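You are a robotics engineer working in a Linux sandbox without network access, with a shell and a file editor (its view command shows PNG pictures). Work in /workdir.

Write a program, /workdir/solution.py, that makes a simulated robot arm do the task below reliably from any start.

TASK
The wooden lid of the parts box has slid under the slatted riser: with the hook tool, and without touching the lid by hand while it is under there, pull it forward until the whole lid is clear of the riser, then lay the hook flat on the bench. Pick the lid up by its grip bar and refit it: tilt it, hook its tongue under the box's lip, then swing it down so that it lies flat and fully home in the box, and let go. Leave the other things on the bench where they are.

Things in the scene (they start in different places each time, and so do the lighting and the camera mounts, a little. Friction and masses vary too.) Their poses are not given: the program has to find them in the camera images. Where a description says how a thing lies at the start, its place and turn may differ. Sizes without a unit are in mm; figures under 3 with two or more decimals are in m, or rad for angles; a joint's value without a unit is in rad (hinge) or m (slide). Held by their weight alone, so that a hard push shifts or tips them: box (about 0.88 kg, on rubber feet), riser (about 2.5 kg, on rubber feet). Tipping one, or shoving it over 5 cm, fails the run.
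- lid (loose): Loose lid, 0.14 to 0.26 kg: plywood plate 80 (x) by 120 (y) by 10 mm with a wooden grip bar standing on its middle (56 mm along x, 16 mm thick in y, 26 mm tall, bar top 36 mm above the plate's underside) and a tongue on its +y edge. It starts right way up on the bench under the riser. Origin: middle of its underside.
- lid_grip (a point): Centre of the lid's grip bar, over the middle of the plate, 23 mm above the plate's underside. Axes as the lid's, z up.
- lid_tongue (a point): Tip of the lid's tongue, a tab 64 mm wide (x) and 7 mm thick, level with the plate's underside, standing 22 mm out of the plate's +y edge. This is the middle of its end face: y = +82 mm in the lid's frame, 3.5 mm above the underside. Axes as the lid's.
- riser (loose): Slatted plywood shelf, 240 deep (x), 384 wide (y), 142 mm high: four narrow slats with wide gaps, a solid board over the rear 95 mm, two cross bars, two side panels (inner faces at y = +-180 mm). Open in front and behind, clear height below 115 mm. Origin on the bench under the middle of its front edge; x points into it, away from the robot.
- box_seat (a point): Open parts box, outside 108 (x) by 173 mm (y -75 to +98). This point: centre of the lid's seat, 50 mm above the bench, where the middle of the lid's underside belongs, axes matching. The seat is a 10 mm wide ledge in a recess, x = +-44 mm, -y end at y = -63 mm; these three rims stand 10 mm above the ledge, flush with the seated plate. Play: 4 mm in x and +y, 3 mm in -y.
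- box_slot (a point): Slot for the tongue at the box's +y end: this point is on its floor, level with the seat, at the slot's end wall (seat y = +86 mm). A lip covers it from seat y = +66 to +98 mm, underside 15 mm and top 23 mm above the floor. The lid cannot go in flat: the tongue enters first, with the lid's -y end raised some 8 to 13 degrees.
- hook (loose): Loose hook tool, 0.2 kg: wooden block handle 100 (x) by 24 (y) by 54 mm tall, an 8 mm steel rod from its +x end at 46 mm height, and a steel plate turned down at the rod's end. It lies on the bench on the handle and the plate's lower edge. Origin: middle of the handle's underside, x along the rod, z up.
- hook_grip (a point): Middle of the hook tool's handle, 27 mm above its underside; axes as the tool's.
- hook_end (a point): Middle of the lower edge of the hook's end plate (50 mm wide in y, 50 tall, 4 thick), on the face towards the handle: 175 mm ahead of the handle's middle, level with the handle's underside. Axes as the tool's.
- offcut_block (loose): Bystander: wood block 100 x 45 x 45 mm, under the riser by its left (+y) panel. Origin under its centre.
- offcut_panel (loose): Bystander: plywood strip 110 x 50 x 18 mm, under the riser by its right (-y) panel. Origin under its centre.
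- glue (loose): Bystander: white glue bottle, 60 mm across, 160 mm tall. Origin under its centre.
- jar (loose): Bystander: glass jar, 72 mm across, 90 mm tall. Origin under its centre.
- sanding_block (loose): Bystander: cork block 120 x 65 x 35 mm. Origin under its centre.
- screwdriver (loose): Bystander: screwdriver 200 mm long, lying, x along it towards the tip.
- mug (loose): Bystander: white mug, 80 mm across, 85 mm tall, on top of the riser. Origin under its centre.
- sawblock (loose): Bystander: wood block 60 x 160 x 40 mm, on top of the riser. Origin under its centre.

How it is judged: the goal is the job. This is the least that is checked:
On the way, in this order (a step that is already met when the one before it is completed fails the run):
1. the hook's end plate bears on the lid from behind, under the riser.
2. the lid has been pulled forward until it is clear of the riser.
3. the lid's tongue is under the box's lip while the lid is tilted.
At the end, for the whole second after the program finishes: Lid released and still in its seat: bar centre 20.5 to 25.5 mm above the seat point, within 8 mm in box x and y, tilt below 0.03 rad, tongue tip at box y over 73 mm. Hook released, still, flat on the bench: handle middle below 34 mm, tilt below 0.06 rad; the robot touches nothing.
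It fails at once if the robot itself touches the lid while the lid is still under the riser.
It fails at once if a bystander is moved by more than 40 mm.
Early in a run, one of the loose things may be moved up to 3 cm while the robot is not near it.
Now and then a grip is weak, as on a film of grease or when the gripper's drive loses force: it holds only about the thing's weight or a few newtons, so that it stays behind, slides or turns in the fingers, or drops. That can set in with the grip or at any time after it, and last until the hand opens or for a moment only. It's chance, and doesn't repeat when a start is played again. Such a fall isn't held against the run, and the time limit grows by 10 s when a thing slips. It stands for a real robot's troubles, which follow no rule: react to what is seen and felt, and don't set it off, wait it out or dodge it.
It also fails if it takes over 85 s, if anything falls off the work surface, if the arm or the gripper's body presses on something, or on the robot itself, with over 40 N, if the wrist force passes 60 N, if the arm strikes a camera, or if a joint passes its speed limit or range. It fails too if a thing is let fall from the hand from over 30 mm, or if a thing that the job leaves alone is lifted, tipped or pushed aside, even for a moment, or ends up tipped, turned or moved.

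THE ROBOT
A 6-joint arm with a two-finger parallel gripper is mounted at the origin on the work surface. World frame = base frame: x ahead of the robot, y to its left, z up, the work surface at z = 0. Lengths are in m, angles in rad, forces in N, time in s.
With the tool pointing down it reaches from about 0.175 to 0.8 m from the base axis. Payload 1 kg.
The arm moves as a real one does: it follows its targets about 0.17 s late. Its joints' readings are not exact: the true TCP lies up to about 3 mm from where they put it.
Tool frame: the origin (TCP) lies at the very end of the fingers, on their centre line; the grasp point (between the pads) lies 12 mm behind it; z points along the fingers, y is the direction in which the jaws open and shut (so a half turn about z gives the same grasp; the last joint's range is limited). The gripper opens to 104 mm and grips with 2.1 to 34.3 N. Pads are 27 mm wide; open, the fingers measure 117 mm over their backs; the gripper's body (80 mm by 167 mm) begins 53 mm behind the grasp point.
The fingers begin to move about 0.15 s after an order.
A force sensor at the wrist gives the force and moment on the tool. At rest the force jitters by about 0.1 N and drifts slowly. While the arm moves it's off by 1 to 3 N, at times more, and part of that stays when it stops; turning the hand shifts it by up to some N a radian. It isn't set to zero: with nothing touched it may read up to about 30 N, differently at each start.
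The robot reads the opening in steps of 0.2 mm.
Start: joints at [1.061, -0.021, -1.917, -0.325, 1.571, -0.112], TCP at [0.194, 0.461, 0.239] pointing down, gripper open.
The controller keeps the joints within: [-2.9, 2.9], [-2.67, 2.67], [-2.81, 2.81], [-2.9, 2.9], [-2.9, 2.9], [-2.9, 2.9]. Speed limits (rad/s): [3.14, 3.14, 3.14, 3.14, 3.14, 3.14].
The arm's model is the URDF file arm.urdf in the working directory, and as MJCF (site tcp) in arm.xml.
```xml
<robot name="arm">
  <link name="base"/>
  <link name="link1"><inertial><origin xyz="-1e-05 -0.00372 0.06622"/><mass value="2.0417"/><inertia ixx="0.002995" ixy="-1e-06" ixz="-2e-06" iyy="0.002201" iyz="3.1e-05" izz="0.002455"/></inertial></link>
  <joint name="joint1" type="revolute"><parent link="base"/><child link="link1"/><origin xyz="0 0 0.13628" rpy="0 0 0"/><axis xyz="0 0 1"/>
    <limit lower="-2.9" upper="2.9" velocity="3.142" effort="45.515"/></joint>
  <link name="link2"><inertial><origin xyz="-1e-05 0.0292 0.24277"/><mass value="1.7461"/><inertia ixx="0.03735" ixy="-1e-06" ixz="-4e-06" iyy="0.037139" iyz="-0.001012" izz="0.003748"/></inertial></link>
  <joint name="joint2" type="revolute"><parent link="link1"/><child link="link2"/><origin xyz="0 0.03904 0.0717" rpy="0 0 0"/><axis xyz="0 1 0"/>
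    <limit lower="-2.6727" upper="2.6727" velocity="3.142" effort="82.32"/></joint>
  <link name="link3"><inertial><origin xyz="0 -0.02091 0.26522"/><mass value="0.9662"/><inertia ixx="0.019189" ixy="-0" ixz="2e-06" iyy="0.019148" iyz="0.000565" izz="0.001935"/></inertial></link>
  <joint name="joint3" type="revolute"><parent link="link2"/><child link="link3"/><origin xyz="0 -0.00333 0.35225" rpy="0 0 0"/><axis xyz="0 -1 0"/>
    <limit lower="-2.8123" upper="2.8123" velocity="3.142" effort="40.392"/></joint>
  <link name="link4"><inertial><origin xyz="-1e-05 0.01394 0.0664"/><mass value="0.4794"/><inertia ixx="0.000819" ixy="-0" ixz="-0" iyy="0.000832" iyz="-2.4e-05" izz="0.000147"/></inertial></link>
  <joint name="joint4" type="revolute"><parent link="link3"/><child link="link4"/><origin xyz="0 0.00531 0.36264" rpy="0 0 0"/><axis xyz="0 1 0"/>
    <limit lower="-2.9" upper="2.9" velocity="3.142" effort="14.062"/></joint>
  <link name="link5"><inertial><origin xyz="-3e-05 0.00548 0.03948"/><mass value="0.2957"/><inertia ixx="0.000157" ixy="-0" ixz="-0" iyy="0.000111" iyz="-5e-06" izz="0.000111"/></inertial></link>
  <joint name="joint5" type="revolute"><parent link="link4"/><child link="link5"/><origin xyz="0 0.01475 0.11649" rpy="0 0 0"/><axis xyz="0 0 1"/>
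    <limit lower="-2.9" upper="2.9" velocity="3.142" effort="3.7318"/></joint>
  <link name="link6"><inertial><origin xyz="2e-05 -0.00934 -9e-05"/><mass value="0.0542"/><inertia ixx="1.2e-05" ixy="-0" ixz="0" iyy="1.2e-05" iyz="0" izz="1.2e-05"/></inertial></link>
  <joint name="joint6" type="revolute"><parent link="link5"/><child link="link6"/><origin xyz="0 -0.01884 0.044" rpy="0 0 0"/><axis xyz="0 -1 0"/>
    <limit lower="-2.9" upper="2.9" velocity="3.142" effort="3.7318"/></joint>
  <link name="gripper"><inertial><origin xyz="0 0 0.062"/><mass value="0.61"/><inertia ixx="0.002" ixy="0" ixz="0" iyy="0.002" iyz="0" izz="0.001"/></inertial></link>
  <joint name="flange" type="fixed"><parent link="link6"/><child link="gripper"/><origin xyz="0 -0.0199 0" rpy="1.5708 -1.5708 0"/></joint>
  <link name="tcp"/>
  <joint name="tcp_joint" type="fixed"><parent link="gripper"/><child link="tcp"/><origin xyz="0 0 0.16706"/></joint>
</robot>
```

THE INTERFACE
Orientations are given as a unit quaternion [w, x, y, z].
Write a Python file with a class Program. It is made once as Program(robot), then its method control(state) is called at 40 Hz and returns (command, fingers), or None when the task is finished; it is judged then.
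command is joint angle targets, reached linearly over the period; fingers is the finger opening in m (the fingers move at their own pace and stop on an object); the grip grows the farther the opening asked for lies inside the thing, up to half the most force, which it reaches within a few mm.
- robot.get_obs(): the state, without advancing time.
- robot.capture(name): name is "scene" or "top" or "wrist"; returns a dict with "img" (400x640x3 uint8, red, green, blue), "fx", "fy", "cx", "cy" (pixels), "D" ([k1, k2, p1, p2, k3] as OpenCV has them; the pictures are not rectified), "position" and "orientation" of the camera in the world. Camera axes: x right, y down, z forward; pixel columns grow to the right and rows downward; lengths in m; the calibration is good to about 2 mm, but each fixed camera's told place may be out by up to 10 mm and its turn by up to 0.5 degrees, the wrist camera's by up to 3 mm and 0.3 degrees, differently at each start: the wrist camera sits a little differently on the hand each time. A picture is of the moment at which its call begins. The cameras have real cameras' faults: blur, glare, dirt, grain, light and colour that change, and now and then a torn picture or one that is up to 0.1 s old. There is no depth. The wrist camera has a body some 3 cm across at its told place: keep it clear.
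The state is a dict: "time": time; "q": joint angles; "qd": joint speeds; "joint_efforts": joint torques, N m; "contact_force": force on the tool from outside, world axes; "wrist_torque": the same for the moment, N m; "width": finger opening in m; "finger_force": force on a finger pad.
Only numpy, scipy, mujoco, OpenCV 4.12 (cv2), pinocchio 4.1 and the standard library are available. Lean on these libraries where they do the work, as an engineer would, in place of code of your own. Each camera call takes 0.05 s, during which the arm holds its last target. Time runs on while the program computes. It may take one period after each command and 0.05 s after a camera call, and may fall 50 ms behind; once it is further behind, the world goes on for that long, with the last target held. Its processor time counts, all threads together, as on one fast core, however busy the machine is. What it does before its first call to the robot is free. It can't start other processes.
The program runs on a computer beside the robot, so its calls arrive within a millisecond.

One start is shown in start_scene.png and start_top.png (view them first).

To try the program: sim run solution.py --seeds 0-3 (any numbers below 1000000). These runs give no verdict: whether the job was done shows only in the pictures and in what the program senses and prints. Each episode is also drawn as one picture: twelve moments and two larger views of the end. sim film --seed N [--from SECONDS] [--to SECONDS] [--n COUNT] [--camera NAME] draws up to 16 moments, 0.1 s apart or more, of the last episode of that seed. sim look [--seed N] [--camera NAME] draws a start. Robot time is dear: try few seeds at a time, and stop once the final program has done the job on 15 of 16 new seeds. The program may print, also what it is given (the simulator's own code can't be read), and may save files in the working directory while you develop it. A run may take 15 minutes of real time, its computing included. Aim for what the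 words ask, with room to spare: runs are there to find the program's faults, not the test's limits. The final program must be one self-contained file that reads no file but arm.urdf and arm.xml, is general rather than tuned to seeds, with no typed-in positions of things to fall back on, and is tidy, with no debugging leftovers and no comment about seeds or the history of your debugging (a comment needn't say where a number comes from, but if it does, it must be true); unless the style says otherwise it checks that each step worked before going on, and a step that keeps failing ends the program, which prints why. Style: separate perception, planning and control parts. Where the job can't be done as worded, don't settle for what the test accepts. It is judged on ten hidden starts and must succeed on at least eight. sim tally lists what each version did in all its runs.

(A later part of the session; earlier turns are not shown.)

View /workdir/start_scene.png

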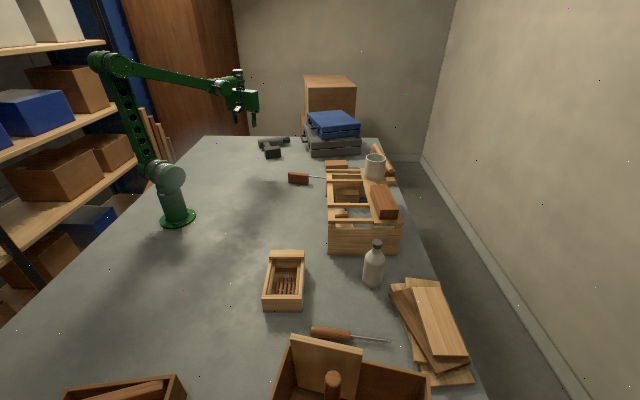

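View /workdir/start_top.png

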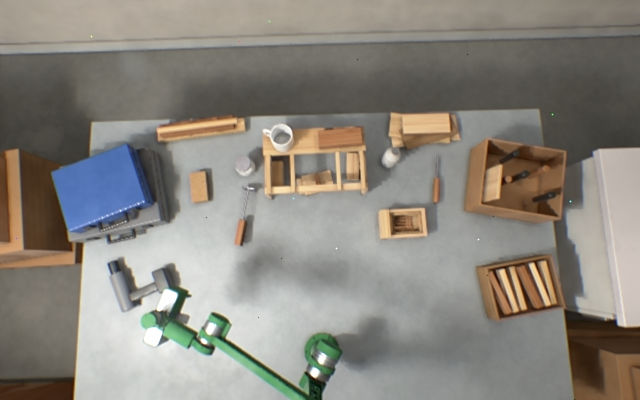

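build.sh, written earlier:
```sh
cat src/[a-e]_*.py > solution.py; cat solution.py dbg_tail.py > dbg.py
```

```bash
cd /workdir && sh build.sh && wc -l solution.py && cat src/a_head.py src/c_plan.py
```

```bash
cd /workdir && cat src/e_task.py
```

```bash
cd /workdir && cat src/d_ctrl.py; cat t10.py; cat dbg_tail.py
```

```text
1325 solution.py
"""Pull the box lid from under the riser with the hook, and refit it in its box.

The file has five parts: geometry (frames, shapes, the arm), perception (poses
from pictures), planning (grasps and paths), control (guarded motion) and the
task, which runs the steps and checks each one.  Units are m, rad, N and s;
poses are 4x4 matrices in the world frame unless their name says otherwise.
"""
from collections import deque, namedtuple
from contextlib import suppress
from functools import cached_property
from itertools import product

import cv2
import mujoco
import numpy as np
from scipy import ndimage, sparse
from scipy.optimize import least_squares
from scipy.sparse.csgraph import dijkstra
from scipy.spatial.transform import Rotation

cv2.setNumThreads(1)


class StepFailed(Exception):
    """A step did not work; the message says why."""


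# =============================================================================
# Geometry
# =============================================================================

def pose(x=0.0, y=0.0, z=0.0, yaw=0.0, pitch=0.0, roll=0.0):
    """A pose, or a stack of poses if any argument is an array."""
    values = np.stack(np.broadcast_arrays(x, y, z, yaw, pitch, roll), -1).astype(float)
    flat = values.reshape(-1, 6)
    frames = np.tile(np.eye(4), (len(flat), 1, 1))
    frames[:, :3, :3] = Rotation.from_euler("ZYX", flat[:, 3:]).as_matrix()
    frames[:, :3, 3] = flat[:, :3]
    return frames.reshape(values.shape[:-1] + (4, 4))


def inv(frame):
    return np.linalg.inv(frame)


def transform(frame, points):
    """Points (n, 3) carried by a pose, or by each of a stack of poses."""
    return np.asarray(points) @ np.swapaxes(frame[..., :3, :3], -1, -2) + frame[..., None, :3, 3]


def yaw_of(frame):
    return np.arctan2(frame[1, 0], frame[0, 0])


def tilt_of(frame):
    return np.arccos(np.clip(frame[2, 2], -1, 1))


def distance(first, second):
    """Horizontal distance between two poses."""
    return np.linalg.norm((first - second)[:2, 3])


def level(frame, z=0.0):
    """The same place and heading, but flat and at height z."""
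    return pose(frame[0, 3], frame[1, 3], z, yaw_of(frame))


def raised(frame, height):
    return pose(z=height) @ frame


def interpolate(start, end, step=0.005, turn_step=0.04):
    """Evenly spaced poses on the straight way from start to end, both included."""
    shift = end[:3, 3] - start[:3, 3]
    turn = Rotation.from_matrix(end[:3, :3] @ start[:3, :3].T).as_rotvec()
    count = 2 + int(max(np.linalg.norm(shift) / step, np.linalg.norm(turn) / turn_step))
    share = np.linspace(0, 1, count)[:, None]
    frames = np.tile(start, (count, 1, 1))
    frames[:, :3, :3] = Rotation.from_rotvec(share * turn).as_matrix() @ start[:3, :3]
    frames[:, :3, 3] += share * shift
    return frames


def polyline(*frames):
    return np.concatenate([interpolate(a, b) for a, b in zip(frames, frames[1:])])


class Shape:
    """A union of blocks, each given in mm as (x0, x1, y0, y1, z0, z1).

    The `warm` blocks are expected to look redder than what is behind them.
    """

    def __init__(self, warm=(), other=(), spacing=0.005):
        blocks = np.array([*warm, *other]) / 1000
        self.low, self.high = blocks[:, ::2], blocks[:, 1::2]
        self.warm_count = len(warm)
        self.spacing = spacing

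    def distance(self, points):
        """Distance from points (..., 3) to the shape; zero inside it."""
        points = points[..., None, :]
        return np.linalg.norm(points - np.clip(points, self.low, self.high), axis=-1).min(-1)

    def cuts(self, eye, points, reach=0.996):
        """Which blocks cut each ray from the eye within `reach` times the way to its point."""
        rays = (points - eye)[:, None] + 1e-12
        to_low, to_high = (self.low - eye) / rays, (self.high - eye) / rays
        enter, leave = np.minimum(to_low, to_high).max(-1), np.maximum(to_low, to_high).min(-1)
        return (enter < leave) & (enter < reach) & (leave > 0)

    @cached_property
    def edges(self):
        """Samples of the convex edges: points, directions and whether they are on a warm block."""
        points, directions, warm = [], [], []
        axes = np.eye(3)
        for index, (low, high) in enumerate(zip(self.low, self.high)):
            for along, (first, second) in product(range(3), product((low, high), repeat=2)):
                u, v = (along + 1) % 3, (along + 2) % 3
                count = int((high[along] - low[along]) / self.spacing)
                line = np.empty((count, 3))
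                line[:, along] = np.linspace(low[along], high[along], 2 * count + 1)[1::2]
                line[:, u], line[:, v] = first[u], second[v]
                solid = sum(self.distance(line + 2e-4 * (a * axes[u] + b * axes[v])) == 0
                            for a, b in product((-1, 1), repeat=2))
                line = line[solid == 1]
                points.extend(line)
                directions.extend([axes[along]] * len(line))
                warm.extend([index < self.warm_count] * len(line))
        return np.array(points), np.array(directions), np.array(warm)


LID_PLATE, LID_BAR = [(-40, 40, -60, 60, 0, 10), (-32, 32, 60, 82, 0, 7)], [(-28, 28, -8, 8, 10, 36)]
LID = Shape(LID_PLATE + LID_BAR, spacing=0.004)
LID_ON_WOOD = Shape(LID_BAR, LID_PLATE, spacing=0.004)
LID_OVERSIZE = Shape(other=np.add(LID_PLATE + LID_BAR, (-1, 1, -1, 1, 0, 1)))
HOOK = Shape([(-50, 50, -12, 12, 0, 54)], [(50, 175, -3.5, 3.5, 43, 49), (175, 179, -25, 25, 0, 50)])
HOOK_END = Shape(other=[(150, 175, -3.5, 3.5, 46, 47), (175, 179, -25, 25, 46, 50)], spacing=0.003)
BOX = Shape([(-54, -44, -75, 98, 2, 60), (44, 54, -75, 98, 2, 60), (-44, 44, -75, -63, 2, 60),
             (-44, -34, -63, 53, 2, 50), (34, 44, -63, 53, 2, 50), (-34, 34, -63, -53, 2, 50),
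             (-44, 44, 53, 86, 2, 50), (-44, 44, 86, 98, 2, 65), (-34, 34, -53, 53, 2, 10),
             (-54, 54, 66, 98, 65, 73), (-54, -44, 66, 98, 60, 65), (44, 54, 66, 98, 60, 65)])
RISER = Shape([(0, 240, 180, 192, 2, 130), (0, 240, -192, -180, 2, 130),
               (0, 24, -180, 180, 115, 130), (216, 240, -180, 180, 115, 130),
               *[(0, 145, y - 7, y + 7, 130, 142) for y in (-176, -85, 85, 176)],
               (145, 240, -192, 192, 130, 142)], spacing=0.012)
RISER_HULL = Shape([(0, 240, -192, 192, 0, 142)])
BOX_HULL = Shape([(-54, 54, -75, 98, 0, 73)])
BOX_LIP = Shape([(-54, 54, 65, 98, 65, 72)])
HAND = Shape(other=[(-40, 40, -84, 84, -140, -65), (40, 85, -35, 0, -165, -130)], spacing=0.015)

HOOK_REACH = 0.175              # from the handle's middle to the end plate
HANDLE_THICKNESS = 0.024
ROD_THICKNESS, ROD_HEIGHT = 0.008, 0.046
BAR_THICKNESS = 0.016
LID_HALF_DEPTH = 0.040
LID_BALANCE = 0.005             # lid y of its centre of mass, estimated from its shape
TONGUE_TIP = 0.082              # lid y of the tongue's end
SEAT_HEIGHT = 0.050             # the box's frame is on the bench, under its seat point
POINTING_DOWN = pose(roll=np.pi)


def gripper_outline(width):
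    """The gripper in the tool frame, a little oversize, as it hides things from the wrist camera."""
    half = 500 * width
    return Shape(other=[(-40, 15, -90, 90, -110, -60),
                        (-15, 15, half - 2, half + 11, -25, 2), (-15, 15, -half - 11, 2 - half, -25, 2),
                        (-15, 15, half - 2, half + 16, -60, -25), (-15, 15, -half - 16, 2 - half, -60, -25)])


class Kinematics:
    """Forward kinematics by MuJoCo; inverse in closed form, so that whole paths solve at once."""

    LIMITS = np.array([2.8, 2.55, 2.76, 2.8, 2.8, 2.8])

    def __init__(self):
        self.model = mujoco.MjModel.from_xml_path("arm.xml")
        self.data = mujoco.MjData(self.model)
        link = self.model.body_pos[1:]
        self.shoulder_height = link[0, 2] + link[1, 2]
        self.side_offset = link[1:5, 1].sum()
        self.upper_arm, self.forearm = link[2, 2], link[3, 2]
        self.wrist_length = link[4, 2] + link[5, 2]
        self.tool_length = self.model.site("tcp").pos[2] - link[5, 1] - link[6, 1]

    def forward(self, q):
        self.data.qpos[:] = q
        mujoco.mj_kinematics(self.model, self.data)
        site = self.data.site("tcp")
        frame = np.eye(4)
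        frame[:3, :3], frame[:3, 3] = site.xmat.reshape(3, 3), site.xpos
        return frame

    def inverse(self, frames):
        """Joint angles (elbow up, wrist outward) for tool poses; NaN where out of reach."""
        tool_x, tool_z = frames[..., :3, 0], frames[..., :3, 2]
        wrist = frames[..., :3, 3] - self.tool_length * tool_z
        with np.errstate(invalid="ignore"):
            q1 = (np.arctan2(wrist[..., 1], wrist[..., 0])
                  - np.arcsin(self.side_offset / np.hypot(wrist[..., 0], wrist[..., 1])))
            ahead = np.stack([np.cos(q1), np.sin(q1), 0 * q1], -1)
            left = np.stack([-np.sin(q1), np.cos(q1), 0 * q1], -1)
            pitch = np.arctan2(-tool_z[..., 2], np.vecdot(tool_z, ahead))
            out = np.vecdot(wrist, ahead) - self.wrist_length * np.sin(pitch)
            up = wrist[..., 2] - self.shoulder_height - self.wrist_length * np.cos(pitch)
            bend = np.arccos((out**2 + up**2 - self.upper_arm**2 - self.forearm**2)
                             / (2 * self.upper_arm * self.forearm))
        q2 = np.arctan2(out, up) - np.arctan2(self.forearm * np.sin(bend),
                                              self.upper_arm + self.forearm * np.cos(bend))
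        link = ahead * np.sin(pitch)[..., None] + np.cos(pitch)[..., None] * [0, 0, 1]
        q5 = np.arccos(-np.vecdot(tool_z, left))
        q6 = np.arctan2(np.vecdot(np.cross(link, tool_x), tool_z), np.vecdot(link, tool_x))
        return np.stack([q1, q2, -bend, pitch - q2 - bend, q5, q6], -1)

    def reachable(self, frames, margin=0.0):
        """Whether the arm can take each tool pose, and rise from it without the wrist meeting the shoulder."""
        q = self.inverse(frames)
        slopes, lengths = np.stack([q[..., 1], q[..., 1] - q[..., 2]], -1), [self.upper_arm, self.forearm]
        out, up = np.sin(slopes) @ lengths, np.cos(slopes) @ lengths
        return (np.abs(q) < self.LIMITS - margin).all(-1) & ((up > 0) | (out > 0.138))


# =============================================================================
# Planning
# =============================================================================

TRAVEL_HEIGHT = 0.21            # of the fingertips, over the riser and the things beside it
CARRY_HEIGHT = 0.022            # things travel just off the bench, so that a slip leaves them upright
REACH_HEIGHT = 0.028            # of the hook: over the lid's plate, under the riser's cross bar
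PULL_HEIGHT = 0.002
PULLED_OUT = 0.045              # the pull aims for this gap between lid and riser ...
LID_CLEAR = 0.020               # ... and this one is enough to pick the lid up
INSERT_TILT = np.radians(10)

Pull = namedtuple("Pull", "grasp approach reach_in draw park")      # a grasp and four hook paths


def hand_at(x=0.0, y=0.0, z=0.0, lean=0.0, yaw=0.0):
    """A tool pose, fingers down and camera towards +x; a positive lean takes the wrist back towards -x."""
    return pose(x, y, z, yaw, -lean) @ POINTING_DOWN


def hook_grasp(x, lean=0.0, yaw=0.0):
    """Tool pose in the hook's frame that has the pads at x along the handle and the gripper's body clear of it."""
    body_over_pads = 0.053 * np.cos(lean) - 0.04 * abs(np.sin(lean))
    return hand_at(x, z=max(0.034, 0.065 - body_over_pads), lean=lean, yaw=yaw) @ pose(z=0.012)


def rod_grasp(x, roll=0.0, yaw=0.0):
    """Tool pose in the hook's frame that has the pads at x along the rod, rolled about it."""
    return pose(x, z=ROD_HEIGHT, roll=roll) @ hand_at(yaw=yaw) @ pose(z=0.012)


LID_GRASP = hand_at(x=0.002, z=0.016, lean=0.2)
LID_IN_HOOK = pose(HOOK_REACH - LID_HALF_DEPTH, -LID_BALANCE)       # while it is being pulled


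def clearance(shape, frames, obstacle, obstacle_pose):
    """Least distance between an obstacle and a shape at a pose or along a path."""
    return obstacle.distance(transform(inv(obstacle_pose) @ frames, shape.edges[0])).min()


def gap_to_riser(lid, riser):
    """How far the whole lid is in front of the riser; negative while any of it is under."""
    return -transform(inv(riser) @ lid, LID.edges[0])[:, 0].max()


def tilted_lid(box, tip_y, tip_height, tilt=INSERT_TILT):
    """Lid pose with the tongue's lower edge at tip_y, tip_height over the slot's floor."""
    return box @ pose(y=tip_y, z=SEAT_HEIGHT + tip_height, roll=-tilt) @ pose(y=-TONGUE_TIP)


def lid_is_home(lid, box):
    """Whether the lid lies in the recess rather than on a rim, allowing for the camera's error."""
    seated = inv(box @ pose(z=SEAT_HEIGHT)) @ lid
    _, y, z = seated[:3, 3]
    corners = transform(seated, list(product((-0.04, 0.04), (-0.06, 0.06), (0,))))
    inside = np.abs(corners[:, 0]).max() < 0.0455 and -0.0045 < y < 0.006
    return inside and abs(z) < 0.003 and tilt_of(seated) < 0.03


def tongue_under_lip(lid, box):
    x, y, z = transform(inv(box) @ lid, [[0, TONGUE_TIP, 0]])[0]
    return abs(x) < 0.02 and 0.064 < y < 0.092 and 0.04 < z < 0.062


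def clutter_at(clutter, points):
    """Clutter at points: all of it counts low down, only the tall things higher up, and nothing above those."""
    low, high = (map_values(clutter[..., layer], points) for layer in (0, 1))
    return np.select([points[..., 2] < 0.055, points[..., 2] < 0.17], [low, high])


def grid_graph(size, cost, free):
    """Graph that links neighbouring free cells of an (x, y, heading) grid; only the heading wraps round."""
    index, links = np.arange(len(cost)).reshape(size), []
    for move in product((-1, 0, 1), repeat=3):
        if move > (0, 0, 0):
            a, b = (each[1:-1, 1:-1].ravel() for each in (index, np.roll(index, move, (0, 1, 2))))
            a, b = a[free[a] & free[b]], b[free[a] & free[b]]
            links.append((a, b, (cost[a] + cost[b]) * np.linalg.norm(move)))
    a, b, weights = map(np.concatenate, zip(*links))
    return sparse.csr_matrix((weights, (a, b)), shape=(len(cost),) * 2)


class Planner:
    """Chooses grasps and paths.  `riser` and `box` are kept up to date by the task."""

    def __init__(self, kinematics, riser, box):
        self.kinematics, self.riser, self.box = kinematics, riser, box

    @property
    def free_side(self):
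        """+1 or -1: the side, in the riser's y, on which the box is not."""
        return -np.sign((inv(self.riser) @ self.box)[1, 3])

    def end_at(self, x, y, z, yaw=0.0):
        """Hook pose from the place of its end plate in the riser's frame."""
        return level(self.riser) @ pose(x, y, z, yaw) @ pose(-HOOK_REACH)

    def end_of(self, hook):
        """The x and y of the hook's end plate in the riser's frame."""
        return (inv(level(self.riser)) @ hook @ pose(HOOK_REACH))[:2, 3]

    def can_follow(self, tools):
        return (self.kinematics.reachable(tools).all()
                and clearance(HAND, tools[::3], RISER_HULL, self.riser) > 0.01
                and clearance(HAND, tools[::3], BOX_HULL, self.box) > 0.008)

    def hook_viewpoint(self, hook):
        """A tool pose from which the wrist camera sees the whole hook, or None if there is none."""
        for yaw, x in product((0, np.pi), (0.06, 0.02)):
            frame = hook @ hand_at(x, z=0.245, yaw=yaw)
            if self.kinematics.reachable(frame, margin=[0.03] * 5 + [0.2]):
                return frame
        return None

    def overviews(self):
        """High tool poses from which the wrist camera sees each half of the arm's reach."""
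        return [pose(yaw=side * 0.5) @ hand_at(0.36, z=0.42, lean=0.25) for side in (self.free_side, -self.free_side)]

    def standoff(self, tool):
        """The tool pose before and after a grasp: above it, with the fingertips out from under the riser."""
        x, y, _ = (inv(self.riser) @ tool)[:3, 3]
        back = max(x + 0.035, 0) if abs(y) < 0.18 else 0
        return pose(*(-back * self.riser[:2, 0]), 0.05) @ tool

    def staging_pose(self):
        """Where the hook waits before it goes in: pointing at the riser, swung aside if the base is near."""
        for share in np.linspace(0, 1, 11):
            hook = self.end_at(-0.06, self.free_side * (0.05 + 0.1 * share), 0, -self.free_side * 0.9 * share)
            if self.kinematics.reachable(hook @ hook_grasp(-0.02, lean=0.3), margin=0.03):
                break
        return hook

    def is_staged(self, hook):
        """Whether the hook lies in front of the riser's opening or in it, roughly facing in."""
        x, y = self.end_of(hook)
        swing = -self.free_side * yaw_of(inv(self.riser) @ hook)
        return x > -0.13 and -0.12 < self.free_side * y < 0.22 and -0.6 < swing < 1.4

    def carry_grasp(self, hook, clutter):
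        """The grasp with the most room round the hand, and the thickness it closes on.

        Upright and forward on the handle is best; the rod serves when the handle is hemmed in.
        """
        on_handle = [(hook_grasp(x, lean, yaw), HANDLE_THICKNESS, 0.4 * lean - 3 * x + 0.03 * yaw)
                     for x, lean, yaw in product((0.03, 0.015, 0, -0.015, -0.03), (0, 0.25, 0.45), (0, np.pi))]
        on_rod = [(rod_grasp(x, roll, yaw), ROD_THICKNESS, 0.3 + 0.4 * abs(roll) + 3 * x + 0.03 * yaw)
                  for x, roll, yaw in product((0.08, 0.11, 0.14), (0, -0.35, 0.35, -0.7, 0.7), (0, np.pi))]
        options = []
        for grasp, thickness, drawback in on_handle + on_rod:
            room = clearance(HAND, hook @ grasp, RISER_HULL, self.riser)
            if room > 0.006 and self.kinematics.reachable(hook @ grasp, margin=[0, 0, 0, 0, 0, 0.2]):
                crowding = max(np.percentile(clutter_at(clutter, transform(hook @ grasp, HAND.edges[0])), 97), 0.35)
                options.append((100 * max(0.03 - room, 0) + crowding + drawback, grasp, thickness))
        if not options:
            raise StepFailed("there is no room to grasp the hook")
        return min(options, key=lambda option: option[0])[1:]

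    def carry_cost(self, hooks, grasp, clutter):
        """Cost of each hook pose: it grows as the hook or the hand comes near other things."""
        outline = [(along, 0, 0) for along in np.arange(-0.05, 0.16, 0.025)] + [(0.18, -0.025, 0), (0.18, 0.025, 0)]
        hand = transform(grasp, list(product((-0.04, 0, 0.04), (-0.084, -0.04, 0.04, 0.084), (-0.065,))))
        outline, hand = transform(hooks, outline), transform(hooks, hand)
        near_riser, near_box = (100 * np.maximum(1 - distance_map(*each) / 0.07, 0)**3
                                for each in ((RISER_HULL, self.riser), (BOX_HULL, self.box)))
        abreast_of_riser = 8 * np.clip(1 + transform(inv(self.riser), MAP_PLACES)[..., 0] / 0.06, 0, 2)
        for_hook = 25 * clutter_at(clutter, outline)**2 + map_values(near_riser + near_box + abreast_of_riser, outline)
        for_hand = (12 * clutter_at(clutter, hand)**2 + 2 * map_values(near_riser, hand)
                    + map_values(near_box, hand) * (hand[..., 2] < 0.085))
        return 1 + for_hook.max(1) + for_hand.max(1)

    def carry_path(self, hook, grasp, clutter):
        """Hook path along the bench to the staging pose, or as near to it as the wrist can turn.

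        It is the cheapest way through a grid of places and headings of the hook's middle.
        """
        step, turns, middle = 0.02, 36, pose(0.06)
        start, goal = hook @ middle, self.staging_pose() @ middle
        way = (goal - start)[:2, 3]
        first = np.floor((np.minimum(way, 0) - (0.16, 0.1)) / step).astype(int)
        last = np.ceil((np.maximum(way, 0) + (0.06, 0.1)) / step).astype(int)
        cells = np.mgrid[first[0]:last[0] + 1, first[1]:last[1] + 1, :turns]
        x, y, yaw = (cells.reshape(3, -1).T * (step, step, 2 * np.pi / turns) + (*start[:2, 3], yaw_of(start))).T
        hooks = pose(x, y, CARRY_HEIGHT, yaw) @ inv(middle)

        source = np.ravel_multi_index((*-first, 0), cells.shape[1:])
        free = self.kinematics.reachable(hooks @ grasp, margin=[0.03, 0.03, 0.04, 0.03, 0.03, 0.1])
        free[source] = True
        graph = grid_graph(cells.shape[1:], self.carry_cost(hooks, grasp, clutter), free)
        total, previous = dijkstra(graph, directed=False, indices=source, return_predecessors=True)

        heading_miss = np.abs(np.angle(np.exp(1j * (yaw - yaw_of(goal)))))
        miss = np.hypot(x - goal[0, 3], y - goal[1, 3]) + 0.15 * heading_miss
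        route = [np.argmin(8000 * miss + total)]
        while route[0] != source:
            route.insert(0, previous[route[0]])
        corners = np.column_stack([x[route], y[route], np.unwrap(yaw[route])])
        padded = np.pad(corners, ((2, 2), (0, 0)), "edge").repeat(4, axis=0)
        x, y, yaw = ndimage.gaussian_filter1d(padded, 4, axis=0, mode="nearest", truncate=2.5).T
        return pose(x, y, CARRY_HEIGHT, yaw) @ inv(middle)

    def pull(self, hook, lid):
        """The first grasp, with its paths, that draws the lid right out, or else the one that draws it farthest."""
        places = (0.03, 0.02, 0.01, 0.0, -0.015, -0.03)
        best, best_gap = None, gap_to_riser(lid, self.riser) + 0.006
        for x, lean in [*product(places, (0.3, 0.45, 0.15, 0.0, -0.15)), *product(places[-3:], (0.6,))]:
            grasp = hook_grasp(x, lean)
            way_in = self.way_in(grasp, hook, lid)
            way_out = way_in and self.way_out(grasp, level(way_in[1][-1], PULL_HEIGHT))
            if way_out:
                plan = Pull(grasp, *way_in, *way_out)
                if plan.park is not None:
                    return plan
                gap = -self.end_of(plan.draw[-1])[0]
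                if gap > best_gap + 0.004:
                    best, best_gap = plan, gap
        if best is None:
            raise StepFailed("no grasp of the hook lets the arm pull the lid out")
        return best

    def way_in(self, grasp, hook, lid):
        """Hook paths up to the lid and on until the plate hangs behind it, or None if the grasp does not allow it."""
        lid_x, lid_y, _ = transform(inv(self.riser) @ lid, [[0, LID_BALANCE, 0]])[0]
        end_x, end_y = self.end_of(hook)
        if end_x > lid_x + LID_HALF_DEPTH - 0.007 and abs(end_y - lid_y) < 0.018:
            # The plate is behind the lid already.
            approaches = [polyline(raised(hook, 0.008), self.end_at(end_x, end_y, 0.008))]
            swerve = approaches[0][-1:]
        else:
            # The plate passes over the lid beside the grip bar, on the side that has more room.
            skew = abs(yaw_of(inv(self.riser) @ lid))
            behind = lid_x + min(LID_HALF_DEPTH / np.cos(skew) + 0.025 * np.tan(skew), 0.085) + 0.014
            keep_side = end_x > lid_x - 0.045 or abs(lid_y) < 0.015
            lane = lid_y + 0.05 * np.sign(end_y - lid_y if keep_side else -lid_y)
            gate = np.clip(end_x, lid_x - 0.06, behind)
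            approaches = [polyline(raised(hook, REACH_HEIGHT), self.end_at(gate, lane, REACH_HEIGHT, swing))
                          for swing in -self.free_side * np.array([0, 0.3, 0.6])]
            swerve = polyline(self.end_at(behind, lane, REACH_HEIGHT), self.end_at(behind, lid_y, 0.02))
        deepest = interpolate(swerve[-1], level(swerve[-1], PULL_HEIGHT))
        if clearance(HAND, deepest @ grasp, RISER_HULL, self.riser) < 0.014:
            return None
        for approach in approaches:
            reach_in = np.concatenate([interpolate(approach[-1], swerve[0]), swerve])
            if self.can_follow(np.concatenate([[hook], approach, reach_in]) @ grasp):
                return approach, reach_in
        return None

    def way_out(self, grasp, hook):
        """Hook paths that draw the lid as far as the arm can and, if that is far enough, take the hook aside."""
        start_x, start_y = self.end_of(hook)
        # The lid is drawn a little aslant if it would come out close to the box.
        for y in start_y + self.free_side * np.array([0, 0.01, 0.02, 0.03]):
            if clearance(LID, self.end_at(-PULLED_OUT, y, 0) @ LID_IN_HOOK, BOX_HULL, self.box) > 0.03:
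                break
        stops = np.arange(min(-PULLED_OUT, start_x), start_x + 0.001, 0.005)
        for stop in stops[self.kinematics.reachable(self.end_at(stops, y, PULL_HEIGHT) @ grasp)]:
            draw = interpolate(hook, self.end_at(stop, y, PULL_HEIGHT))
            if not self.can_follow(draw @ grasp):
                continue
            if stop > -LID_CLEAR - 0.012:
                return draw, None
            park = interpolate(self.end_at(stop + 0.012, y, 0.008),
                               self.end_at(stop + 0.012, y + self.free_side * 0.15, 0.012))
            if self.can_follow(park @ grasp):
                return draw, park
        return None

    def lid_carry(self, lid, goal):
        """Lid path to a pose over the box: low until it is near the box, then up and over."""
        over = goal[2, 3] + 0.012
        low = interpolate(lid, level(goal, lid[2, 3]))
        near = [clearance(LID, each, BOX_HULL, self.box) < 0.04
                or clearance(LID, each, RISER_HULL, self.riser) < LID_CLEAR for each in low]
        rise = low[np.argmax(near)]
        corner = level(rise, over)
        if clearance(LID, interpolate(corner, goal), RISER_HULL, self.riser) < LID_CLEAR - 0.005:
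            corner = pose(y=goal[1, 3] - corner[1, 3]) @ corner
        return polyline(lid, rise, level(rise, over), corner, raised(goal, 0.005), goal)
```

```text
# =============================================================================
# Task
# =============================================================================

ATTEMPTS = 4
GOOD_FIT = 0.5
ROUGH_FIT = 0.43                # enough from the top camera, as the wrist camera measures again
HOOK_WEIGHT = 2.0
FIRM_GRIP = 7.0
FINGER_ROOM = 0.03
HOOK_OPENING = HANDLE_THICKNESS + FINGER_ROOM
LID_OPENING = BAR_THICKNESS + FINGER_ROOM

# What the hand holds: its shape, its pose in the tool frame, how well that fitted,
# and the tool pose at which it was picked up.
Held = namedtuple("Held", "shape in_tool quality picked_at")


class Task:
    """The job, step by step, as generators of arm commands."""

    def __init__(self, robot, arm):
        self.robot, self.arm = robot, arm
        self.planner = self.top = self.hook_view = self.clutter = self.held = None
        self.hook = self.lid = None     # latest known poses
        self.hook_parked = False        # seen lying on the bench, beside the pulled-out lid
        self.lid_mislaid = False        # handled since its pose was last measured
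        self.lid_hooked = False         # its tongue has been put under the lip

    def run(self):
        try:
            yield from self.attempt("finding the things", self.survey)
            yield from self.attempt("bringing the hook to the riser", self.stage_hook, self.put_hook_down)
            yield from self.attempt("pulling the lid out", self.pull_lid_out, self.put_hook_down)
            yield from self.attempt("measuring the box", self.look_at_box)
            yield from self.attempt("refitting the lid", self.refit_lid, self.put_lid_down)
            self.report("done: the lid is home and the hook lies on the bench")
        except StepFailed as failure:
            self.report(f"giving up: {failure}")

    def attempt(self, name, step, recover=None):
        for _ in range(ATTEMPTS):
            try:
                self.report(name)
                return (yield from step())
            except StepFailed as failure:
                reason = str(failure)
                self.report(f"{name} failed: {reason}")
            if recover:
                yield from recover()
        raise StepFailed(f"{name} failed {ATTEMPTS} times, last because {reason}")

    def report(self, text):
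        print(f"[{self.arm.state['time']:5.1f} s] {text}")

    # ---- looking ------------------------------------------------------------

    def view(self, camera):
        gripper = [(gripper_outline(self.arm.state["width"]), self.arm.tool)]
        return View([self.robot.capture(camera) for _ in range(3)], gripper)

    @staticmethod
    def checked(fit, name, least=GOOD_FIT):
        if fit.quality < least:
            raise StepFailed(f"the {name} is not to be seen (only {fit.quality:.0%} of its edges match)")
        return fit.pose

    def survey(self):
        yield from self.arm.wait(PERIOD)
        self.top = self.view("top")
        riser = self.checked(find_riser(self.top), "riser", ROUGH_FIT)
        box = self.checked(find_box(self.top, riser), "box", ROUGH_FIT)
        self.planner = Planner(self.arm.kinematics, riser, box)

    def look_at_hook(self):
        """Measure the hook's pose: where it was left, else where the fixed cameras or a high view suggest."""
        self.arm.opening = HOOK_OPENING
        riser, box = self.planner.riser, self.planner.box
        if self.hook is not None and (yield from self.confirm_hook([self.hook])):
            return
        first, second = find_hooks([self.view("top"), self.view("scene")], riser, box)[:2]
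        if (yield from self.confirm_hook([first, second, first @ pose(yaw=np.pi)])):
            return
        for viewpoint in self.planner.overviews():
            yield from self.arm.travel(viewpoint)
            first = find_hooks([self.view("wrist"), self.view("scene")], riser, box)[0]
            if (yield from self.confirm_hook([first, first @ pose(yaw=np.pi)])):
                return
        raise StepFailed("the hook is not to be seen")

    def confirm_hook(self, guesses):
        for guess in guesses:
            viewpoint = self.planner.hook_viewpoint(guess)
            if viewpoint is not None:
                yield from self.arm.travel(viewpoint)
                view = self.view("wrist")
                hook = locate_hook(view, guess, self.planner.riser)
                if hook is not None:
                    self.hook, self.hook_view = hook, view
                    return True
        return False

    def look_under_riser(self):
        riser = level(self.planner.riser)
        self.arm.opening = 0.1
        yield from self.arm.travel(riser @ hand_at(0.05, -0.018, TRAVEL_HEIGHT, lean=0.25))
        view = self.view("wrist")
        riser = self.planner.riser = self.checked(locate(view, RISER, [riser], span=0.06, turn=0.15), "riser")
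        guesses = [level(riser) @ pose(x) for x in (-0.05, 0.05, 0.13)]
        self.lid = self.checked(locate(view, LID, guesses, [(RISER, riser)], span=0.066, turn=0.6), "lid")

    def look_at_lid(self):
        """Fit of the lid on the bench near where it is thought to be."""
        self.arm.opening = LID_OPENING
        lid = level(self.lid)
        yield from self.arm.travel(lid @ hand_at(-0.035, -0.008, 0.17, lean=0.2))
        around = [(RISER, self.planner.riser), (BOX, self.planner.box), (HOOK, self.hook)]
        return locate(self.view("wrist"), LID, [lid], around, span=0.075, turn=0.6)

    def view_box(self):
        self.arm.opening = LID_OPENING
        yield from self.arm.travel(level(self.planner.box) @ hand_at(-0.05, -0.006, 0.135, lean=0.2))
        return self.view("wrist")

    def look_at_box(self):
        view = yield from self.view_box()
        self.planner.box = self.checked(locate(view, BOX, [level(self.planner.box)], span=0.06), "box")

    def look_at_lid_in_box(self):
        """Fit of the lid in or on the box; the box's pose is brought up to date too."""
        view = yield from self.view_box()
        covered = [(LID_OVERSIZE, self.planner.box @ pose(z=SEAT_HEIGHT))]
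        box = locate(view, BOX, [self.planner.box], covered, span=0.006, turn=0.06)
        if box.quality > 0.65:
            self.planner.box = box.pose
        return locate_lid_at_box(view, self.planner.box)

    # ---- holding ------------------------------------------------------------

    @property
    def held_pose(self):
        return self.arm.aim @ self.held.in_tool

    def pick(self, shape, frame, grasp, thickness, least_grip=0.0):
        """Come down from the standoff, grip, and measure how the thing sits in the hand."""
        self.arm.opening = thickness + FINGER_ROOM
        yield from self.arm.follow(frame @ grasp, speed=0.09, force_limit=7.0, settle=0.1)
        yield from self.arm.grip(thickness, least_grip)
        fit = refine([self.view("wrist")], shape, self.arm.tool @ inv(grasp), IN_HAND_LEVEL,
                     [(BOX_LIP, self.planner.box)], radii=(9, 5, 3, 2))
        self.held = Held(shape, inv(self.arm.tool) @ fit.pose, fit.quality, self.arm.aim)

    def slip(self, least_share):
        """How the held thing has moved in the hand, in its own frame.

        Raises Slipped if the fit has less than the given share of the quality it had at the grasp.
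        """
        expected = self.arm.tool @ self.held.in_tool
        fit = refine([self.view("wrist")], self.held.shape, expected, IN_HAND, radii=(10, 5, 2))
        if fit.quality < least_share * self.held.quality:
            raise Slipped("it is no longer where it was in the fingers")
        return inv(expected) @ fit.pose

    def let_go(self, opening):
        yield from self.arm.release(opening)
        self.held = None
        yield from self.arm.follow(self.planner.standoff(self.arm.aim), speed=0.2)

    # ---- the hook -----------------------------------------------------------

    def pick_hook(self, grasp, height, thickness=HANDLE_THICKNESS):
        """Grip the hook and lift it, making sure by its weight that it has come along."""
        hook, standoff = self.hook, self.planner.standoff(self.hook @ grasp)
        yield from self.arm.travel(standoff, settle=0.45)
        empty = self.arm.burden[0]
        close_up, _ = search([self.view("wrist")], HOOK, hook, 0.032, 0.001, 0.06, 0.03, [(RISER, self.planner.riser)])
        if distance(close_up, hook) > 0.008:
            yield from self.look_at_hook()
            if distance(self.hook, hook) > 0.004:
                raise StepFailed("the hook has been moved")
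            yield from self.arm.travel(standoff)
        yield from self.pick(HOOK, hook, grasp, thickness, FIRM_GRIP)
        yield from self.arm.follow(raised(self.arm.aim, height), speed=0.1, settle=0.45)
        if empty - self.arm.burden[0] < 0.35 * HOOK_WEIGHT:
            raise Slipped("the hook has stayed on the bench")

    def check_hook_grip(self):
        ends = np.array([[0, 0, 0], [HOOK_REACH, 0, 0]])
        moved = np.linalg.norm(transform(self.slip(0.4), ends) - ends, axis=1).max()
        if moved > 0.014:
            raise Slipped(f"the hook has moved {1000 * moved:.0f} mm in the fingers")

    def put_hook_down(self):
        """Set the hook on the bench where it is, let go and draw back."""
        if self.held:
            self.arm.held_width = None
            drop = self.held.picked_at[2, 3] - self.arm.aim[2, 3]
            yield from self.arm.lower_to_touch(raised(self.arm.aim, drop), speed=0.03, force=6.0)
            self.hook = level(self.held_pose)
        if self.arm.aim[2, 3] < 0.1:
            yield from self.let_go(HOOK_OPENING)

    def stage_hook(self):
        """Carry the hook to the front of the riser, with a new grasp if one turn of the wrist is not enough."""
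        for _ in range(3):
            yield from self.look_at_hook()
            if self.clutter is None:
                self.clutter = wide_clutter(self.top, self.hook)
            if clearance(HOOK, self.hook, RISER_HULL, self.planner.riser) < 0.1:
                riser = locate(self.hook_view, RISER, [level(self.planner.riser)], turn=0.06)
                if riser.quality > 0.6:
                    self.planner.riser = riser.pose
            clutter = 0.8 * (self.clutter + close_clutter(self.hook_view, self.hook))
            grasp, thickness = self.planner.carry_grasp(self.hook, clutter)
            path = self.planner.carry_path(self.hook, grasp, clutter)
            yield from self.pick_hook(grasp, CARRY_HEIGHT, thickness)
            yield from self.arm.follow(path @ grasp, speed=0.2, turn_speed=1.5, force_limit=7.0, settle=0.1)
            yield from self.put_hook_down()
            if self.planner.is_staged(self.hook):
                return
        raise StepFailed("the hook cannot be turned to face the riser")

    def pull_lid_out(self):
        """Pull until the lid is clear; near the base that takes a second stroke with a new grasp."""
        for _ in range(4):
            in_the_open = self.lid is not None and gap_to_riser(self.lid, self.planner.riser) > -0.01
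            fit = (yield from self.look_at_lid()) if in_the_open else None
            if fit and fit.quality > GOOD_FIT:
                self.lid = fit.pose
            else:
                yield from self.look_under_riser()
            if self.hook_parked and gap_to_riser(self.lid, self.planner.riser) > LID_CLEAR:
                return
            yield from self.stroke()
        raise StepFailed("the lid is still under the riser")

    def stroke(self):
        """Reach behind the lid with the hook, draw it forward and put the hook down."""
        yield from self.look_at_hook()
        if not self.planner.is_staged(self.hook):
            yield from self.stage_hook()
            yield from self.look_at_hook()
        plan = self.planner.pull(self.hook, level(self.lid))
        self.hook_parked = False
        yield from self.pick_hook(plan.grasp, plan.approach[0, 2, 3])
        yield from self.arm.follow(plan.approach @ plan.grasp, speed=0.12, force_limit=7.0, settle=0.45)
        self.check_hook_grip()
        yield from self.arm.follow(plan.reach_in @ plan.grasp, speed=0.08, force_limit=6.0, weigh=True)
        yield from self.arm.follow(plan.draw[0] @ plan.grasp, speed=0.05, force_limit=6.0, settle=0.15)
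        try:
            yield from self.arm.follow(plan.draw @ plan.grasp, speed=0.08, force_limit=10.0, settle=0.3)
            self.check_hook_grip()
        finally:
            self.lid = level(self.held_pose) @ LID_IN_HOOK
        if plan.park is not None:
            yield from self.arm.follow(plan.park @ plan.grasp, speed=0.12, force_limit=7.0)
        yield from self.put_hook_down()
        if plan.park is not None:
            yield from self.look_at_hook()
            self.hook_parked = abs((inv(self.lid) @ self.hook @ pose(HOOK_REACH))[1, 3]) > 0.1

    # ---- the lid ------------------------------------------------------------

    def refit_lid(self):
        if self.lid_mislaid:
            yield from self.find_lid()
        if not (self.lid_hooked and lid_is_home(self.lid, self.planner.box)):
            yield from self.arm.travel(self.planner.standoff(self.lid @ LID_GRASP), settle=0.0)
            yield from self.pick(LID, self.lid, LID_GRASP, BAR_THICKNESS)
            self.lid_mislaid = True
            if not tongue_under_lip(self.lid, self.planner.box):
                yield from self.bring_lid_to_slot()
            yield from self.seat_lid()
            yield from self.find_lid()
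            if not lid_is_home(self.lid, self.planner.box):
                raise StepFailed("the lid does not lie flat in its seat")

    def find_lid(self):
        """Measure the pose of the lid after letting go of it, at the box or on the bench."""
        looks = [self.look_at_lid_in_box, self.look_at_lid]
        if BOX_HULL.distance((inv(self.planner.box) @ level(self.lid))[:3, 3]) > 0.01:
            looks.reverse()
        for look in looks:
            fit = yield from look()
            if fit.quality >= GOOD_FIT:
                break
        self.lid = self.checked(fit, "lid")
        self.lid_mislaid = False

    def move_lid(self, path, **manner):
        yield from self.arm.follow(path @ inv(self.held.in_tool), **manner)

    def track_lid(self):
        """Look at the lid in the hand; if it has moved, take note of how it sits now.  Returns by how much."""
        change = self.slip(0.6)
        moved = max(np.linalg.norm(change[:3, 3]), 0.04 * tilt_of(change))
        if moved < 0.0015:
            return 0.0
        self.report(f"the lid has shifted {1000 * moved:.0f} mm in the fingers")
        self.held = self.held._replace(in_tool=self.held.in_tool @ change)
        return moved

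    def bring_lid_to_slot(self):
        """Carry the lid over the box and lower it, tilted, until its tongue is in front of the slot."""
        box = self.planner.box
        yield from self.arm.follow(raised(self.arm.aim, CARRY_HEIGHT), speed=0.08, force_limit=7.0, settle=0.3)
        if self.track_lid() > 0.004 or max(self.arm.grips) < FIRM_GRIP:
            raise Slipped("the lid is not held firmly")
        yield from self.move_lid(self.planner.lid_carry(self.held_pose, tilted_lid(box, 0.057, 0.026)),
                                 speed=0.22, force_limit=9.0, settle=0.35)
        if self.track_lid():
            yield from self.move_lid(tilted_lid(box, 0.057, 0.026), speed=0.05)
        yield from self.move_lid(tilted_lid(box, 0.059, 0.003), speed=0.04, force_limit=5.0, settle=0.15)

    def seat_lid(self):
        """Slide the tongue under the lip, swing the lid down about the tongue's end and let go."""
        box = self.planner.box
        tip_y = (inv(box) @ self.held_pose @ pose(y=TONGUE_TIP))[1, 3]
        slide = polyline(tilted_lid(box, tip_y, 0.0025), tilted_lid(box, 0.0825, 0.002))
        yield from self.move_lid(slide, speed=0.02, turn_speed=0.2, force_limit=5.0, settle=0.2)
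        self.lid_hooked = True
        swing = tilted_lid(box, 0.083, np.linspace(0.002, 0.0015, 10), np.linspace(INSERT_TILT, 0, 10))
        yield from self.move_lid(swing, speed=0.02, turn_speed=0.15, force_limit=6.0, settle=0.2)
        yield from self.arm.lower_to_touch(raised(self.arm.aim, -0.004), speed=0.006, force=2.0)
        self.lid = self.held_pose
        yield from self.let_go(LID_OPENING)

    def put_lid_down(self):
        """Lower the lid on to whatever is under it, let go and draw back."""
        self.lid_mislaid = True
        if self.held:
            self.arm.held_width = None
            if self.arm.state["width"] > 0.01:
                at_box = clearance(LID, level(self.held_pose, 0.02), BOX_HULL, self.planner.box) == 0
                drop = at_box * SEAT_HEIGHT + self.planner.box[2, 3] - self.held_pose[2, 3]
                yield from self.arm.lower_to_touch(raised(self.arm.aim, drop), speed=0.02)
            self.lid = self.held_pose
        yield from self.let_go(LID_OPENING)


class Program:
    def __init__(self, robot):
        self.arm = Arm(Kinematics(), robot.get_obs())
        self.task = Task(robot, self.arm)
        self.commands = self.task.run()

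    def control(self, state):
        self.arm.update(state)
        return next(self.commands, None)
```

```text
# =============================================================================
# Control
# =============================================================================

PERIOD = 0.025
JOINT_SPEED = 1.8
BURDEN_CHANGE = np.array([1.3, 0.13])       # N and N m


class Blocked(StepFailed):
    """The tool met more force than the move allows."""


class Slipped(StepFailed):
    """The held thing has moved in the fingers or left them."""


class Arm:
    """Guarded motion.  The moves are generators that yield one command per period."""

    def __init__(self, kinematics, state):
        self.kinematics = kinematics
        self.target, self.opening = np.array(state["q"]), state["width"]
        self.held_width = None          # of the thing in the fingers, while the grip is watched
        self.least_grip = 0.0           # finger force below which that grip counts as lost
        self.loads, self.grips = deque(maxlen=12), deque(maxlen=4)
        self.update(state)

    def update(self, state):
        self.state = state
        self.tool = self.kinematics.forward(state["q"])
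        self.grips.append(state["finger_force"])
        self.loads.append([*state["contact_force"], state["wrist_torque"] @ self.tool[:3, 1]])

    @property
    def force(self):
        return np.array(self.loads)[-3:, :3].mean(0)

    @property
    def burden(self):
        """Vertical force and moment about the jaws' axis, well smoothed: they change when a held thing sags."""
        return np.median(np.array(self.loads)[:, 2:], axis=0)

    @property
    def aim(self):
        return self.kinematics.forward(self.target)

    def wait(self, seconds):
        for _ in range(round(seconds / PERIOD)):
            yield self.target, self.opening

    def trajectory(self, frames, speed, turn_speed):
        """Smooth joint targets, one per period, from the present target through the tool poses."""
        frames = np.concatenate([interpolate(self.aim, frames[0]), frames])
        joints = self.kinematics.inverse(frames)
        jumps = np.abs(np.diff(joints, axis=0)).max(1)
        if not ((np.abs(joints) < self.kinematics.LIMITS + 0.02).all() and jumps.max() < 0.5):
            raise StepFailed("the path leaves the arm's reach")
        shifts = np.linalg.norm(np.diff(frames[:, :3, 3], axis=0), axis=1)
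        turns = Rotation.from_matrix((inv(frames[:-1]) @ frames[1:])[:, :3, :3]).magnitude()
        times = np.r_[0, np.cumsum(np.max([shifts / speed, turns / turn_speed, jumps / JOINT_SPEED], axis=0) + 1e-6)]
        window = np.hanning(int((0.25 + 0.6 * speed) / PERIOD))
        ticks = np.arange(-(len(window) - 3) * PERIOD, times[-1] + (len(window) - 1) * PERIOD, PERIOD)
        return np.column_stack([np.convolve(np.interp(ticks, times, joint), window / window.sum(), "valid")
                                for joint in joints.T])

    def follow(self, frames, speed, turn_speed=1.2, force_limit=12.0, settle=0.0, weigh=False):
        """Take the tool through the poses; stop on too much force or on losing the held thing.

        With `weigh`, also stop if the held thing comes to rest on something.  The sensor is
        noisy in motion, so the arm pauses to make sure.
        """
        targets = self.trajectory(np.reshape(frames, (-1, 4, 4)), speed, turn_speed)
        unloaded, burden = self.force, self.burden
        for target in np.pad(targets, ((0, round(settle / PERIOD)), (0, 0)), "edge"):
            self.target = target
            yield self.target, self.opening
            load = np.linalg.norm(self.force - unloaded)
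            if load > force_limit:
                self.target = np.array(self.state["q"])
                yield from self.wait(0.3)
                raise Blocked(f"the tool met a force of {load:.1f} N")
            if self.held_width and self.state["width"] < self.held_width - 0.004:
                yield from self.wait(0.3)
                raise Slipped("the fingers have closed on nothing")
            if self.held_width and max(self.grips) < self.least_grip:
                yield from self.wait(0.3)
                raise Slipped("the grip has lost its force")
            if weigh and (np.abs(self.burden - burden) > BURDEN_CHANGE).any():
                yield from self.wait(0.6)
                if (np.abs(self.burden - burden) > 0.85 * BURDEN_CHANGE).any():
                    raise Slipped("it no longer hangs free in the fingers")

    def travel(self, goal, settle=0.35):
        """Move the empty hand up, across and down to the goal; a long way is gone at a safe height."""
        far = distance(goal, self.aim) > 0.08
        height = TRAVEL_HEIGHT if far else max(goal[2, 3], self.aim[2, 3] - 0.05)
        start, end = (raised(each, max(height - each[2, 3], 0)) for each in (self.aim, goal))
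        joints = np.linspace(self.kinematics.inverse(start), self.kinematics.inverse(end), 40)
        across = np.array([self.kinematics.forward(q) for q in joints])
        across[:, 2, 3] = np.linspace(start[2, 3], end[2, 3], len(across))
        path = np.concatenate([interpolate(self.aim, start), across, interpolate(end, goal)])
        yield from self.follow(path, speed=0.45, turn_speed=2.5, force_limit=18.0, settle=settle)

    def lower_to_touch(self, goal, speed, force=3.0):
        """Move towards the goal until it is reached or something bears."""
        with suppress(Blocked):
            yield from self.follow(goal, speed, force_limit=force, settle=0.2)

    def grip(self, thickness, least_grip):
        self.opening = 0.0
        widths = deque([np.inf], maxlen=5)
        yield from self.wait(0.25)
        for _ in range(round(1.5 / PERIOD)):
            widths.append(self.state["width"])
            if widths[0] - widths[-1] < 0.0003:
                break
            yield from self.wait(PERIOD)
        if abs(self.state["width"] - thickness) > 0.004:
            raise StepFailed(f"the fingers stopped {1000 * self.state['width']:.0f} mm apart, "
                             f"not {1000 * thickness:.0f} mm")
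        self.held_width, self.least_grip = self.state["width"], least_grip

    def release(self, opening):
        self.opening, self.held_width = opening, None
        for _ in range(round(1.5 / PERIOD)):
            if self.state["width"] > opening - 0.004:
                return
            yield from self.wait(PERIOD)
        raise StepFailed("the fingers do not open")


from t1 import *
from collections import Counter
K=Kinematics();rng=np.random.default_rng(1);U=rng.uniform;C=Counter();Z=np.zeros((*MAP_SIZE,2),np.float32)
exec(open('t6.py').read().split('class A')[1].split('for n in')[0].join(['class A','']))
n=0
while n<120:
    R=pose(U(.49,.68),U(-.09,.09),0,U(-.06,.06));sd=rng.choice([-1,1]);H=pose(U(.36,.64),sd*U(.12,.48),0,U(-3.14,3.14));B=pose(U(.34,.5),-sd*U(.25,.44))
    c=clearance(HOOK,H,RISER_HULL,R)
    if not .018<c<.06 or clearance(HAND,H@hook_grasp(.03),RISER_HULL,R)>.03: continue
    n+=1;P=Planner(K,R,B);a=A();info=(n,round(c,3),(inv(R)@H)[:2,3],round(yaw_of(H),2),H[:2,3])
    try:
        go(a.travel(P.hook_viewpoint(H)));g,th=P.carry_grasp(H,Z);p=P.carry_path(H,g,Z);go(a.travel(P.standoff(H@g)));go(a.follow(H@g,.1));go(a.follow(raised(H@g,.022),.1));go(a.follow(p@g,.2,1.5));go(a.follow(level(p[-1])@g,.1));go(a.follow(P.standoff(a.aim),.2));go(a.travel(R@hand_at(.05,-.018,TRAVEL_HEIGHT,lean=.25)))
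        T=np.array(a.all);cc=[clearance(HAND,T,RISER_HULL,R),clearance(gripper_outline(th+.03),T,RISER_HULL,R),clearance(HOOK,p,RISER_HULL,R),clearance(HAND,T,BOX_HULL,B)]
        if min(cc)<.012:print('close',np.round(cc,3),th,info)
        C[th,bool(P.is_staged(p[-1]))]+=1
    except StepFailed as e: print(e,info);C['fail']+=1
print(C)

import pickle as _pk, os as _os, traceback as _tb, time as _tm
_LOG=dict(fits=[],states=[],views=[]);_P=[None]
_refine=refine
def refine(views,shape,guess,freedom,occluders=(),radii=(5,3,2)):
    f=_refine(views,shape,guess,freedom,occluders,radii)
    nm=lambda s:[k for k,v in globals().items() if v is s][0]
    a=_P[0].arm
    _LOG['fits'].append(dict(t=a.state['time'],view=views[0].idx,shape=nm(shape),guess=guess,freedom=freedom,pose=f.pose,q=f.quality,occ=[(nm(s),T) for s,T in occluders],tool=a.tool))
    return f
def _view(self,camera):
    shots=[self.robot.capture(camera) for _ in range(3)];w=self.arm.state['width']
    v=View(shots,[(gripper_outline(w),self.arm.tool)]);v.idx=len(_LOG['views']);a,b,c=(x['img'] for x in shots);_LOG['views'].append(([dict(shots[-1],img=np.clip(a,np.minimum(b,c),np.maximum(b,c)))]*3,w,self.arm.tool,camera,self.arm.state['time']));return v
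Task.view=_view
_Base=Program
class Program(_Base):
    def __init__(s,r): super().__init__(r);_P[0]=s
    def inject(s,st,c): return c
    def control(s,st):
        try: c=super().control(st)
        except Exception: print(_tb.format_exc());c=None
        if c: c=s.inject(st,c)
        _LOG['states'].append((st,c))
        if c is None or (st['time']>84 and not hasattr(s,'sv')):
            s.sv=1;fn='d/run_%d.pkl'%(abs(_LOG['views'][0][0][0]['position'][0])*1e7%1e5);_pk.dump(_LOG,open(fn,'wb'));print(fn)
        return c
```

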